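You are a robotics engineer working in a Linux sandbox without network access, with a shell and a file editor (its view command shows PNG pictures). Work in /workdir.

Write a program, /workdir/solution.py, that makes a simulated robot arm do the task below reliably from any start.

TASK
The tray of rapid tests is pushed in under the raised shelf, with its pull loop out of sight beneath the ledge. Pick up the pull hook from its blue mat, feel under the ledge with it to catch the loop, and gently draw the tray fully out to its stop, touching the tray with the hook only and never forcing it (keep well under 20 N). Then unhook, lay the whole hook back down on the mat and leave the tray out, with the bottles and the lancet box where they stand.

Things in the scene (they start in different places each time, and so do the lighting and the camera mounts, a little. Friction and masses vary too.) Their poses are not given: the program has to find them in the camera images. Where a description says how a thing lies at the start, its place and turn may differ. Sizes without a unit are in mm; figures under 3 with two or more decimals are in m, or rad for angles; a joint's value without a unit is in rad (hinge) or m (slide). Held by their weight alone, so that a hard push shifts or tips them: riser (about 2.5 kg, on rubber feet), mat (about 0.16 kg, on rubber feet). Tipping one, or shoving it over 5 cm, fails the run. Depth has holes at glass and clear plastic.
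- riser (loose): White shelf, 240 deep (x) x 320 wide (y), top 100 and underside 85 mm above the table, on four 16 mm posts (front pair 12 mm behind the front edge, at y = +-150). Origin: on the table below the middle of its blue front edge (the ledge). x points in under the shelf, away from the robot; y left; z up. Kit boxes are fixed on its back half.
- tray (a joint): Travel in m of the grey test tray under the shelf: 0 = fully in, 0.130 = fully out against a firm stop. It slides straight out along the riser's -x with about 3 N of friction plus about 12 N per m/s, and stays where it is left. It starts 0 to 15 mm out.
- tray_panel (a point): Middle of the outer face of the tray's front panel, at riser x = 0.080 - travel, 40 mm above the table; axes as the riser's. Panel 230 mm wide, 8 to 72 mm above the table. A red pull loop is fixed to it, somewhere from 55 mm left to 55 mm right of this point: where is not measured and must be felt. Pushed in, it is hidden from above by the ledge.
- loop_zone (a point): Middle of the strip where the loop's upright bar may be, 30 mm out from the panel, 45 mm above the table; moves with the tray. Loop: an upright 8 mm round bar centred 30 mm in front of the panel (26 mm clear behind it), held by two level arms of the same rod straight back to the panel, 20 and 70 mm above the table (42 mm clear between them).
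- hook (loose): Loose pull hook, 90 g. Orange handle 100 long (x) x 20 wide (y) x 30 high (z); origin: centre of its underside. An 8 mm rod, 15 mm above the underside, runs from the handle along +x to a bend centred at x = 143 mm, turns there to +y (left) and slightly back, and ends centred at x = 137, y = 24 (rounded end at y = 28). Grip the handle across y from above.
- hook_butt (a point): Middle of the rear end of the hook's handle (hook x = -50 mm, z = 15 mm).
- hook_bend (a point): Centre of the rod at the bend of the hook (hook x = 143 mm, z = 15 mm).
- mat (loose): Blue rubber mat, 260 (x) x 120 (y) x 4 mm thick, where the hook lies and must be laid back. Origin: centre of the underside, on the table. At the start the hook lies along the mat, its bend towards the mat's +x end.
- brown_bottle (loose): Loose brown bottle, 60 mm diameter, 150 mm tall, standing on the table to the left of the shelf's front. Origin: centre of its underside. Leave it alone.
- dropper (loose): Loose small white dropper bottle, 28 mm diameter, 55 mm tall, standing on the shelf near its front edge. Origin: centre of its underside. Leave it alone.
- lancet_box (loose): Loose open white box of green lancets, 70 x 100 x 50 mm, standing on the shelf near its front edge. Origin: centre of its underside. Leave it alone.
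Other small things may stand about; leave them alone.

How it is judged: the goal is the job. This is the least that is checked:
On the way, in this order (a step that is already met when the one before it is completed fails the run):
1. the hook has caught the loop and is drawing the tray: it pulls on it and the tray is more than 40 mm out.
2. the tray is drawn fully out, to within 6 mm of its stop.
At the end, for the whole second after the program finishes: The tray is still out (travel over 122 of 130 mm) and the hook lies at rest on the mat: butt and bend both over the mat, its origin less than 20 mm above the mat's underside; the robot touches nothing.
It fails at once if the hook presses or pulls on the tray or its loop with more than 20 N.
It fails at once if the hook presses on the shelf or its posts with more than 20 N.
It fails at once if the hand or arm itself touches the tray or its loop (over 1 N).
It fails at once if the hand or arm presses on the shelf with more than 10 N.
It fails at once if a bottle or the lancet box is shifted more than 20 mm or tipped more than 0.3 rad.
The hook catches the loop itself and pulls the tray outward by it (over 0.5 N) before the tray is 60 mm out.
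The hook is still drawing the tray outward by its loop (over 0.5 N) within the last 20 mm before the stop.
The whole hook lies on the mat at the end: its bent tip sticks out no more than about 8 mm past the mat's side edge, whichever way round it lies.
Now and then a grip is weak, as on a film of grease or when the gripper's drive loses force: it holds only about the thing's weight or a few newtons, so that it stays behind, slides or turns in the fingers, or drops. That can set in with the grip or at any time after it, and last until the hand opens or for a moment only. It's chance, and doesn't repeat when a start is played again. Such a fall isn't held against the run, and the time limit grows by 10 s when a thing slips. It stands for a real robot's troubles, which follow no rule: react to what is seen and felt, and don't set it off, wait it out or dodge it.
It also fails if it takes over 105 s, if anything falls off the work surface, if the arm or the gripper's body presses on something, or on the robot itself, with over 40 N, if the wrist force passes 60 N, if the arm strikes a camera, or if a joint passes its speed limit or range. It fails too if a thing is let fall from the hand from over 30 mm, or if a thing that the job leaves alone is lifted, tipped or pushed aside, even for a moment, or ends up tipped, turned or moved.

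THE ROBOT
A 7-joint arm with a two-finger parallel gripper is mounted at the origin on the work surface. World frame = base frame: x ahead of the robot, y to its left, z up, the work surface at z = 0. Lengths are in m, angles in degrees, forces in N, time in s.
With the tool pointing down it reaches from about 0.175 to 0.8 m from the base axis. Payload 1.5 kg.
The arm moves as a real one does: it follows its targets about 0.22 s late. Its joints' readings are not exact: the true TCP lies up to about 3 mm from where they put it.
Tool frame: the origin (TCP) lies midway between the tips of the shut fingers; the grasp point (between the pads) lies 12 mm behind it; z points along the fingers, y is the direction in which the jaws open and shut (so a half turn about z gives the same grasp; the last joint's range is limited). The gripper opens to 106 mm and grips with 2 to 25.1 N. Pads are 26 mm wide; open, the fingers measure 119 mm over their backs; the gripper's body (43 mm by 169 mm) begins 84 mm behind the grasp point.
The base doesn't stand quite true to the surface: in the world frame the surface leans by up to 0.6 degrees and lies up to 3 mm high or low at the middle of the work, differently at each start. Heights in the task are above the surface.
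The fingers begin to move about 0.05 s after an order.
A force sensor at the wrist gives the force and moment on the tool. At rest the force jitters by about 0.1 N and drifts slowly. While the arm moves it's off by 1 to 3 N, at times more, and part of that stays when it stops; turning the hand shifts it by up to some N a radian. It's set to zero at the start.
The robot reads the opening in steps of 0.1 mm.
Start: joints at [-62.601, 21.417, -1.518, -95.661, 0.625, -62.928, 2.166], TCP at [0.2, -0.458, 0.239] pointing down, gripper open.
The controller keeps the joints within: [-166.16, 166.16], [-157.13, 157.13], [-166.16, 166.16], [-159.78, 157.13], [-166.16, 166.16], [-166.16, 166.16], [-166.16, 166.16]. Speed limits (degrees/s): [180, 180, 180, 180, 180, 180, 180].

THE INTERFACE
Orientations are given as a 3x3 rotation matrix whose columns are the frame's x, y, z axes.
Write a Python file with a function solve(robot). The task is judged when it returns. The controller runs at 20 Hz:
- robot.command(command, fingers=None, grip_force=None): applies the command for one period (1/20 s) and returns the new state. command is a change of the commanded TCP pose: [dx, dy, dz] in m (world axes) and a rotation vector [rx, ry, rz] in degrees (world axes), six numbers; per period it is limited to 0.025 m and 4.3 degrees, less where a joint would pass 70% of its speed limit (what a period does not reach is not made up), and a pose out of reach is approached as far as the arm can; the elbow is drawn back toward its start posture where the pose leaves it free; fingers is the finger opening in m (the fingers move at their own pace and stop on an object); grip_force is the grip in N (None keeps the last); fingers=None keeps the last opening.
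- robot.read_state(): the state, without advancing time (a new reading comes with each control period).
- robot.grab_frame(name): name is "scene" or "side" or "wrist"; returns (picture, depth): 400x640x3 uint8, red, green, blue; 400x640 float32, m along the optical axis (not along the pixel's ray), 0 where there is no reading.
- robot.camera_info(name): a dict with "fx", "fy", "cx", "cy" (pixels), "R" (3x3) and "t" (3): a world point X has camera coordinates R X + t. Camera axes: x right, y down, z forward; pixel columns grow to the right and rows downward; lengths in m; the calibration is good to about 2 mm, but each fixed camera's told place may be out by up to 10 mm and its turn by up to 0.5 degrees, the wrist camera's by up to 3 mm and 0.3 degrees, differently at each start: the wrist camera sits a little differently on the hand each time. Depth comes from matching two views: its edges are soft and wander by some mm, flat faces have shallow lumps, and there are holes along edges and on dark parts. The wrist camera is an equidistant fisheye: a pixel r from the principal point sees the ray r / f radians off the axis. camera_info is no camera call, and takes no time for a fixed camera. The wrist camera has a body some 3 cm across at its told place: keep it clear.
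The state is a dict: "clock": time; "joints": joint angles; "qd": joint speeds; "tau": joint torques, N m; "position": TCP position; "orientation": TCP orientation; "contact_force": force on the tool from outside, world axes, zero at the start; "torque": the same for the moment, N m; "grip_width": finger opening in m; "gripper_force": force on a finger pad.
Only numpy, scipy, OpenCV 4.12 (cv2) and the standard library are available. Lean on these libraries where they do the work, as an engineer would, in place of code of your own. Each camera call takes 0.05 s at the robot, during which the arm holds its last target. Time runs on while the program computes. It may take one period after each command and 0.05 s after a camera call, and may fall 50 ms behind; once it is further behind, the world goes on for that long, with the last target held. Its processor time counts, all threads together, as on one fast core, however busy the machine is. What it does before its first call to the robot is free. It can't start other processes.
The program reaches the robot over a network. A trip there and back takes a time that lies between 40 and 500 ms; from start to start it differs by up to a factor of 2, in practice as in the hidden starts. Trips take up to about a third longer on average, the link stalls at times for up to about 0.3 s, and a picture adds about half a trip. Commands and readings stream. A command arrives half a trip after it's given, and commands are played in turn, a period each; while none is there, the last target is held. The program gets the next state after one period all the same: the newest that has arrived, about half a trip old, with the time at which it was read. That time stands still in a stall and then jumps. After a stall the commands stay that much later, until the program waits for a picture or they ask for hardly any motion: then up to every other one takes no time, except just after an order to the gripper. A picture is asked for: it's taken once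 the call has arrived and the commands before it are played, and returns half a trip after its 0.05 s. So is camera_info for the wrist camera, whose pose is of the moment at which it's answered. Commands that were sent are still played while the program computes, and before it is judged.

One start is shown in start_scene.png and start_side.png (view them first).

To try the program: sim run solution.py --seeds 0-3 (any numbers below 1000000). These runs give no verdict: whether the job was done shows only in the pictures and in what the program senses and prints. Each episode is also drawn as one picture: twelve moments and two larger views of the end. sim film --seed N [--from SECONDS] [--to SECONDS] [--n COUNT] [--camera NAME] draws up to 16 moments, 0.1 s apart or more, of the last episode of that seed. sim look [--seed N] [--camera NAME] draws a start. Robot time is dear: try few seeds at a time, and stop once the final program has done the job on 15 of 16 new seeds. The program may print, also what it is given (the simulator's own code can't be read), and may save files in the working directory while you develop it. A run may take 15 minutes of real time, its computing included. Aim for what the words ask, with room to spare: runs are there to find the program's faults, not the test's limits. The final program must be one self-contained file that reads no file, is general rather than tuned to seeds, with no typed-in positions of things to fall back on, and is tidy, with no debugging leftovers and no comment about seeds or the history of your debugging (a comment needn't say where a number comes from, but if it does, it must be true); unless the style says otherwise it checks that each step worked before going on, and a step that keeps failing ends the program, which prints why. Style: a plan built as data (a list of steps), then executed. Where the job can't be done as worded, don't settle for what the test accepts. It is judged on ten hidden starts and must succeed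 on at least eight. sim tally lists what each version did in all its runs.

View /workdir/start_scene.png

View /workdir/start_side.png

```bash
cd /workdir; ls -la; sim --help; sim run --help; sim look --help; sim film --help; nproc; python3 -V
```

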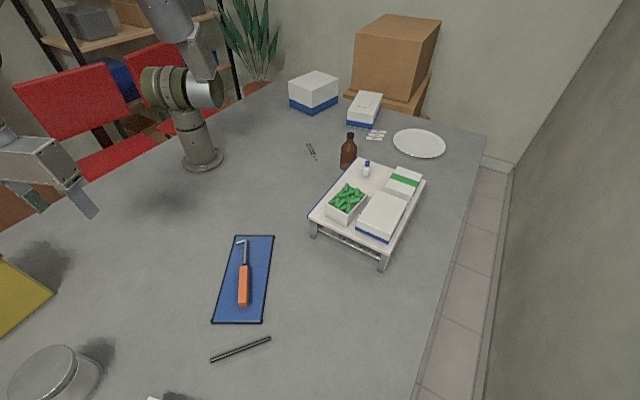

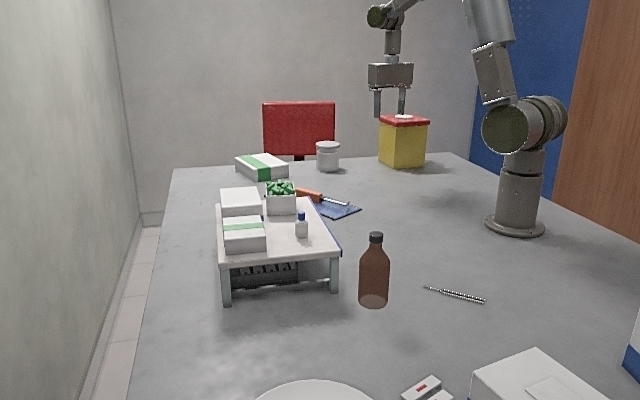

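```text
total 696
drwxr-xr-x  3 agent agent   4096 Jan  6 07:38 .
drwxr-xr-x 23 root  root    4096 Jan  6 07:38 ..
drwxr-xr-x  2 agent agent   4096 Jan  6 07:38 pics
-rw-r--r--  1 agent agent 363071 Jan  1  1970 start_scene.png
-rw-r--r--  1 agent agent 335379 Jan  1  1970 start_side.png
usage: sim [-h] {run,look,film,tally} ...

positional arguments:
  {run,look,film,tally}

options:
  -h, --help            show this help message and exit
usage: sim run [-h] [--seeds SEEDS] [--film] program

positional arguments:
  program

options:
  -h, --help     show this help message and exit
  --seeds SEEDS
  --film
usage: sim look [-h] [--seed SEED] [--camera CAMERA]

options:
  -h, --help       show this help message and exit
  --seed SEED
  --camera CAMERA
usage: sim film [-h] [--seed SEED] [--from START] [--to STOP] [--n N]
                [--camera CAMERA]

options:
  -h, --help       show this help message and exit
  --seed SEED
  --from START
  --to STOP
  --n N
  --camera CAMERA
4
Python 3.13.15
```

```bash
cd /workdir; for s in 0 1 2 3; do sim look --seed $s; done; sim look --seed 0 --camera wrist; ls pics; sim tally
```

```text
picture: /workdir/pics/look_1.png
picture: /workdir/pics/look_2.png
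picture: /workdir/pics/look_3.png
picture: /workdir/pics/look_4.png
picture: /workdir/pics/look_5.png
look_1.png
look_2.png
look_3.png
look_4.png
look_5.png
no runs yet
```

View /workdir/pics/look_1.png

View /workdir/pics/look_2.png

View /workdir/pics/look_3.png

View /workdir/pics/look_4.png

View /workdir/pics/look_5.png

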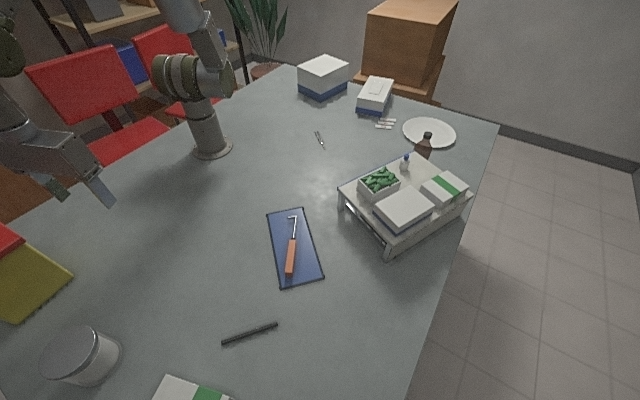

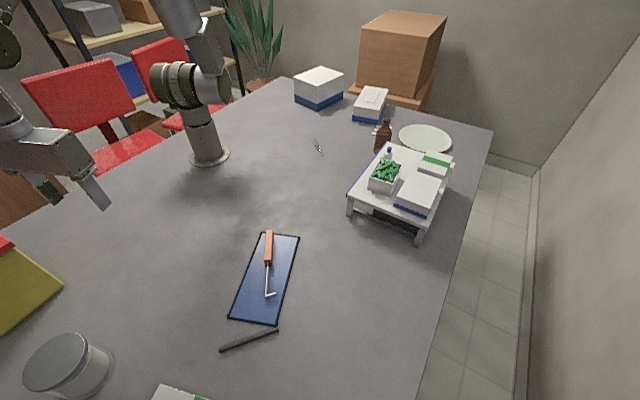

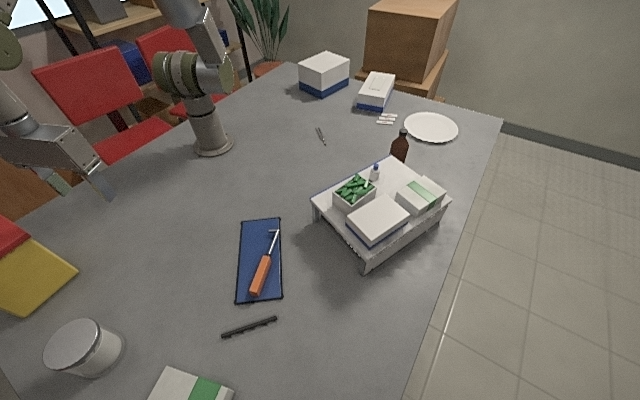

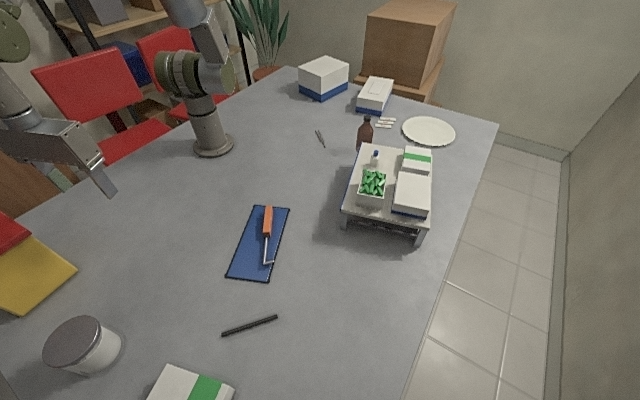

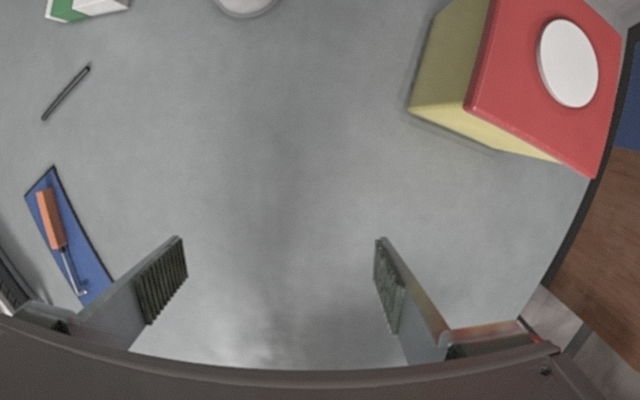

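```bash
cd /workdir; mkdir -p data; cat > probe.py <<'E'
import numpy as np, pickle, time, os
def solve(robot):
    np.set_printoptions(precision=4,suppress=True)
    d={}
    s=robot.read_state(); print(s)
    for n in ("scene","side","wrist"):
        d[n]=robot.grab_frame(n)+(robot.camera_info(n),)
        print(n,d[n][2],robot.read_state()['clock'])
    d['s']=robot.read_state()
    k=len(os.listdir('/workdir/data'))
    pickle.dump(d,open(f'/workdir/data/p{k}.pkl','wb'))
    for i in range(30):
        s=robot.command([0,0,0.005 if i<10 else 0,0,0,0]); print(s['clock'],s['position'],s['contact_force'],s['torque'])
E
sim run probe.py --seeds 0-1; ls data
```

```text
seed 0: ran (3.77 s)
  peaks (forces smoothed over 0.04 s; joint_speed as a share of its limit): {'wrist_N': 0.82, 'joint_speed': 0.08}
  printed:
    {'clock': 0.0, 'joints': array([-62.6002,  21.8083,  -1.446 , -96.0666,   0.7265, -62.9328,
             2.166 ]), 'qd': array([-0.1792,  0.4695,  0.0274, -0.4437,  0.1864,  0.0563,  0.0186]), 'tau': array([ -0.104 , -23.1607,  -1.6232,   9.1658,  -0.6407,   0.0439,
             0.0134]), 'position': array([ 0.199 , -0.4546,  0.2327]), 'orientation': array([[ 0.3996, -0.9167, -0.0044],
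           [-0.9166, -0.3996,  0.0134],
           [-0.014 , -0.0013, -0.9999]]), 'contact_force': array([0., 0., 0.]), 'torque': array([-0.004 , -0.0026, -0.006 ]), 'gripper_force': 0.0, 'grip_width': 0.10596}
    scene {'fx': 271.6669522232048, 'fy': 271.6669522232048, 'cx': 319.6496857307949, 'cy': 198.15174729926957, 'R': array([[ 0.8454,  0.5341,  0.0031],
           [ 0.3974, -0.6251, -0.6719],
           [-0.3569,  0.5692, -0.7407]]), 't': array([-0.4297, -0.1921,  1.1026])} 0.1833
    side {'fx': 448.35307111560246, 'fy': 448.35307111560246, 'cx': 318.5873191465966, 'cy': 197.78154017643104, 'R': array([[-0.9783,  0.2058,  0.0237],
           [ 0.0531,  0.3594, -0.9317],
           [-0.2003, -0.9102, -0.3625]]), 't': array([0.5587, 0.0723, 1.2275])} 0.4333
    wrist {'fx': 309.70691628693146, 'fy': 309.70691628693146, 'cx': 317.8363797634216, 'cy': 204.2144441454439, 'R': array([[-0.9171, -0.3987, -0.0016],
           [-0.3843,  0.8829,  0.2699],
           [-0.1061,  0.2481, -0.9629]]), 't': array([-0.0221,  0.4425,  0.5227])} 0.825
    0.875 [ 0.199  -0.4545  0.2326] [ 0.0152  0.0573 -0.1297] [-0.0127 -0.0082 -0.0065]
    0.925 [ 0.199  -0.4546  0.2326] [ 0.0049 -0.0036 -0.1307] [-0.0022 -0.0137 -0.0134]
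    0.975 [ 0.199  -0.4545  0.2326] [ 0.0111  0.0214 -0.1769] [ 0.0004 -0.002   0.0122]
    1.025 [ 0.199  -0.4545  0.2326] [ 0.2221  0.0838 -0.2492] [ 0.0007 -0.0077 -0.0027]
    1.075 [ 0.199  -0.4545  0.2327] [-0.0118 -0.0748 -0.4049] [-0.0223 -0.0138 -0.0077]
    1.125 [ 0.1989 -0.4541  0.2339] [-0.1098  0.4359 -1.105 ] [0.0058 0.0149 0.0075]
    1.175 [ 0.1991 -0.4548  0.2375] [ 0.0004 -0.1681 -0.6258] [ 0.0085 -0.0007  0.0066]
    1.225 [ 0.1994 -0.456   0.2426] [ 0.2855  0.0381 -0.2243] [-0.0045 -0.0043  0.0083]
    1.275 [ 0.1994 -0.4568  0.2478] [-0.2571 -0.038  -0.0686] [ 0.004  -0.0012 -0.0082]
    1.325 [ 0.1993 -0.4573  0.253 ] [-0.5485  0.1651 -0.3493] [-0.004   0.0076 -0.0011]
    1.375 [ 0.1994 -0.4576  0.2582] [-0.101   0.6562 -0.6643] [ 0.0175  0.0072 -0.0022]
    1.425 [ 0.1996 -0.4578  0.2633] [ 0.0769 -0.0004 -0.817 ] [0.0073 0.0014 0.0119]
    1.475 [ 0.1997 -0.458   0.2684] [ 0.0367  0.1902 -0.0236] [ 0.0072 -0.0016 -0.0028]
    1.525 [ 0.1997 -0.4581  0.2735] [-0.3332  0.3971  0.0312] [ 0.0001  0.0111 -0.0086]
    1.575 [ 0.1997 -0.4584  0.2784] [-0.2843  0.2703  0.0995] [0.0048 0.0227 0.0063]
    1.625 [ 0.1998 -0.4587  0.2822] [0.1125 0.3364 0.7365] [ 0.0196 -0.0001  0.0123]
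    1.675 [ 0.1998 -0.4586  0.2846] [-0.0677  0.0111  0.0842] [ 0.0197  0.0099 -0.0077]
    1.725 [ 0.1997 -0.4584  0.2858] [ 0.0422  0.3291 -0.2236] [0.0151 0.0069 0.0145]
    1.775 [ 0.1996 -0.4583  0.2866] [-0.035   0.4131 -0.2508] [0.0263 0.011  0.0053]
    1.825 [ 0.1996 -0.4582  0.2872] [ 0.0815  0.1123 -0.1445] [-0.0066  0.0032 -0.0004]
    1.875 [ 0.1996 -0.4582  0.2875] [ 0.0149  0.1152 -0.2121] [ 0.0126 -0.0009  0.0038]
    1.925 [ 0.1996 -0.4583  0.2878] [ 0.2774  0.1737 -0.2791] [ 0.024  -0.0065 -0.0037]
    1.975 [ 0.1996 -0.4583  0.288 ] [ 0.0851  0.0297 -0.2642] [ 0.0049 -0.0065  0.0019]
    2.025 [ 0.1996 -0.4583  0.2881] [ 0.0781  0.2436 -0.3199] [0.0227 0.0023 0.0065]
    2.075 [ 0.1996 -0.4583  0.2882] [ 0.1289  0.1507 -0.3443] [ 0.0156 -0.0016  0.0037]
    2.125 [ 0.1996 -0.4583  0.2883] [-0.0276  0.1606 -0.3554] [ 0.0099  0.0032 -0.0104]
    2.175 [ 0.1996 -0.4583  0.2883] [-0.0181  0.1721 -0.3465] [ 0.0178 -0.0017  0.0158]
    2.225 [ 0.1996 -0.4583  0.2884] [-0.0257  0.2408 -0.2932] [-0.0084  0.016   0.0061]
    2.275 [ 0.1996 -0.4584  0.2884] [ 0.0308  0.3057 -0.3131] [0.0265 0.0043 0.0022]
    2.325 [ 0.1996 -0.4584  0.2884] [ 0.0356  0.1612 -0.3758] [ 0.019  -0.0135  0.0121]
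seed 1: ran (3.68 s)
  peaks (forces smoothed over 0.04 s; joint_speed as a share of its limit): {'wrist_N': 0.78, 'joint_speed': 0.08}
  printed:
    {'clock': 0.0, 'joints': array([-62.608 ,  21.8093,  -1.4541, -96.0659,   0.7227, -62.9315,
             2.1659]), 'qd': array([-0.1427,  0.5163,  0.2439, -0.3214,  0.2097, -0.0602,  0.0592]), 'tau': array([  0.1441, -23.1957,  -1.4922,   9.1652,  -0.605 ,   0.0432,
             0.013 ]), 'position': array([ 0.1989, -0.4547,  0.2327]), 'orientation': array([[ 0.3993, -0.9168, -0.0045],
           [-0.9167, -0.3994,  0.0133],
           [-0.014 , -0.0012, -0.9999]]), 'contact_force': array([0., 0., 0.]), 'torque': array([ 0.0059, -0.0134,  0.004 ]), 'gripper_force': 0.0, 'grip_width': 0.10596}
    scene {'fx': 271.6669522232048, 'fy': 271.6669522232048, 'cx': 319.6496857307949, 'cy': 198.15174729926957, 'R': array([[ 0.854 ,  0.5203,  0.0008],
           [ 0.3674, -0.6018, -0.7091],
           [-0.3685,  0.6058, -0.7051]]), 't': array([-0.4423, -0.1743,  1.0886])} 0.175
    side {'fx': 448.35307111560246, 'fy': 448.35307111560246, 'cx': 318.5873191465966, 'cy': 197.78154017643104, 'R': array([[-0.9739,  0.2268, -0.0119],
           [ 0.093 ,  0.3506, -0.9319],
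           [-0.2072, -0.9087, -0.3625]]), 't': array([0.5523, 0.0468, 1.249 ])} 0.4083
    wrist {'fx': 309.70691628693146, 'fy': 309.70691628693146, 'cx': 317.8363797634216, 'cy': 204.2144441454439, 'R': array([[-0.9172, -0.3984, -0.0015],
           [-0.3841,  0.883 ,  0.2697],
           [-0.1061,  0.248 , -0.9629]]), 't': array([-0.0222,  0.4425,  0.5227])} 0.7583
    0.8083 [ 0.1989 -0.4546  0.2326] [ 0.0528  0.1592 -0.041 ] [ 0.0072  0.003  -0.0022]
    0.8583 [ 0.1989 -0.4546  0.2326] [-0.0308  0.1886 -0.143 ] [ 0.0109 -0.0002  0.0002]
    0.9 [ 0.1989 -0.4546  0.2326] [ 0.0226  0.182  -0.0731] [0.0149 0.0002 0.0118]
    0.9583 [ 0.1989 -0.4546  0.2326] [ 0.0617  0.2736 -0.0946] [-0.0176  0.0078  0.0135]
    1.0083 [ 0.1988 -0.4543  0.2329] [-0.1423  0.1873 -0.579 ] [0.0082 0.0037 0.0078]
    1.0583 [ 0.1988 -0.4544  0.2352] [-0.4047  0.0324 -0.5835] [ 0.0205  0.0068 -0.0026]
    1.1083 [ 0.1991 -0.4555  0.2396] [-0.3193  0.2394 -0.5973] [0.0062 0.0036 0.0031]
    1.1583 [ 0.1994 -0.4565  0.2446] [-0.3448 -0.2733 -0.7509] [ 0.0028 -0.0222  0.0011]
    1.2083 [ 0.1994 -0.4571  0.2497] [ 0.132   0.2284 -0.6201] [ 0.016  -0.0113  0.0035]
    1.2583 [ 0.1993 -0.4575  0.2548] [ 0.0348  0.4768 -0.244 ] [ 0.0139  0.0263 -0.0005]
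    1.3083 [ 0.1995 -0.4577  0.26  ] [-0.1757  0.3446  0.5671] [ 0.0165 -0.0131 -0.0024]
    1.3583 [ 0.1996 -0.4579  0.2651] [0.359 0.108 0.131] [ 0.0242 -0.0028 -0.0044]
    1.4083 [ 0.1997 -0.458   0.2702] [ 0.4508  0.2117 -0.1997] [ 0.0028 -0.0079  0.0081]
    1.4583 [ 0.1997 -0.4582  0.2752] [ 0.3597  0.7388 -0.4199] [ 0.0215 -0.0112 -0.0122]
    1.5083 [ 0.1997 -0.4585  0.2799] [0.0086 0.1842 0.4838] [ 0.0026 -0.0032 -0.0092]
    1.5583 [ 0.1998 -0.4587  0.2832] [-0.0336  0.1714  0.4264] [ 0.0072 -0.0036  0.0108]
    1.6083 [ 0.1997 -0.4586  0.2851] [-0.0975  0.6188 -0.2108] [ 0.0202  0.0078 -0.0009]
    1.6583 [ 0.1997 -0.4584  0.2861] [ 0.0497  0.3941 -0.1874] [ 0.0231 -0.0013  0.0027]
    1.7083 [ 0.1996 -0.4583  0.2868] [ 0.0095  0.0496 -0.2141] [ 0.0076  0.0144 -0.0142]
    1.7583 [ 0.1996 -0.4582  0.2873] [-0.0952  0.0393 -0.077 ] [ 0.0077  0.0002 -0.0057]
    1.8083 [ 0.1996 -0.4582  0.2876] [-0.0154  0.256  -0.0269] [ 0.012  -0.0002 -0.0043]
    1.8583 [ 0.1996 -0.4583  0.2878] [-0.0225  0.1563  0.0603] [ 0.0155  0.0086 -0.0031]
    1.9083 [ 0.1996 -0.4583  0.288 ] [ 0.1149  0.1097 -0.0096] [ 0.0219  0.0001 -0.0085]
    1.9583 [ 0.1996 -0.4583  0.2881] [ 0.0486 -0.0175 -0.0921] [0.0032 0.0092 0.0058]
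    2.0083 [ 0.1996 -0.4583  0.2882] [ 0.1185  0.0341 -0.2103] [ 0.0164 -0.0011 -0.0063]
    2.05 [ 0.1996 -0.4583  0.2883] [0.0586 0.1989 0.0037] [ 0.0119 -0.0063 -0.0018]
    2.1083 [ 0.1996 -0.4583  0.2884] [-0.0108  0.2202 -0.1776] [ 0.0188  0.0031 -0.0018]
    2.1583 [ 0.1996 -0.4584  0.2884] [ 0.036   0.0454 -0.1829] [ 0.0086 -0.021  -0.0025]
    2.2083 [ 0.1996 -0.4584  0.2884] [ 0.0719  0.097  -0.1583] [-0.0007 -0.0121  0.0067]
    2.2583 [ 0.1996 -0.4584  0.2885] [ 0.0235  0.1467 -0.057 ] [0.0139 0.0125 0.0017]
seed 0 drawn, picture: /workdir/pics/film_2_0.png
seed 1 drawn, picture: /workdir/pics/film_2_1.png
2 run
p0.pkl
p1.pkl
```

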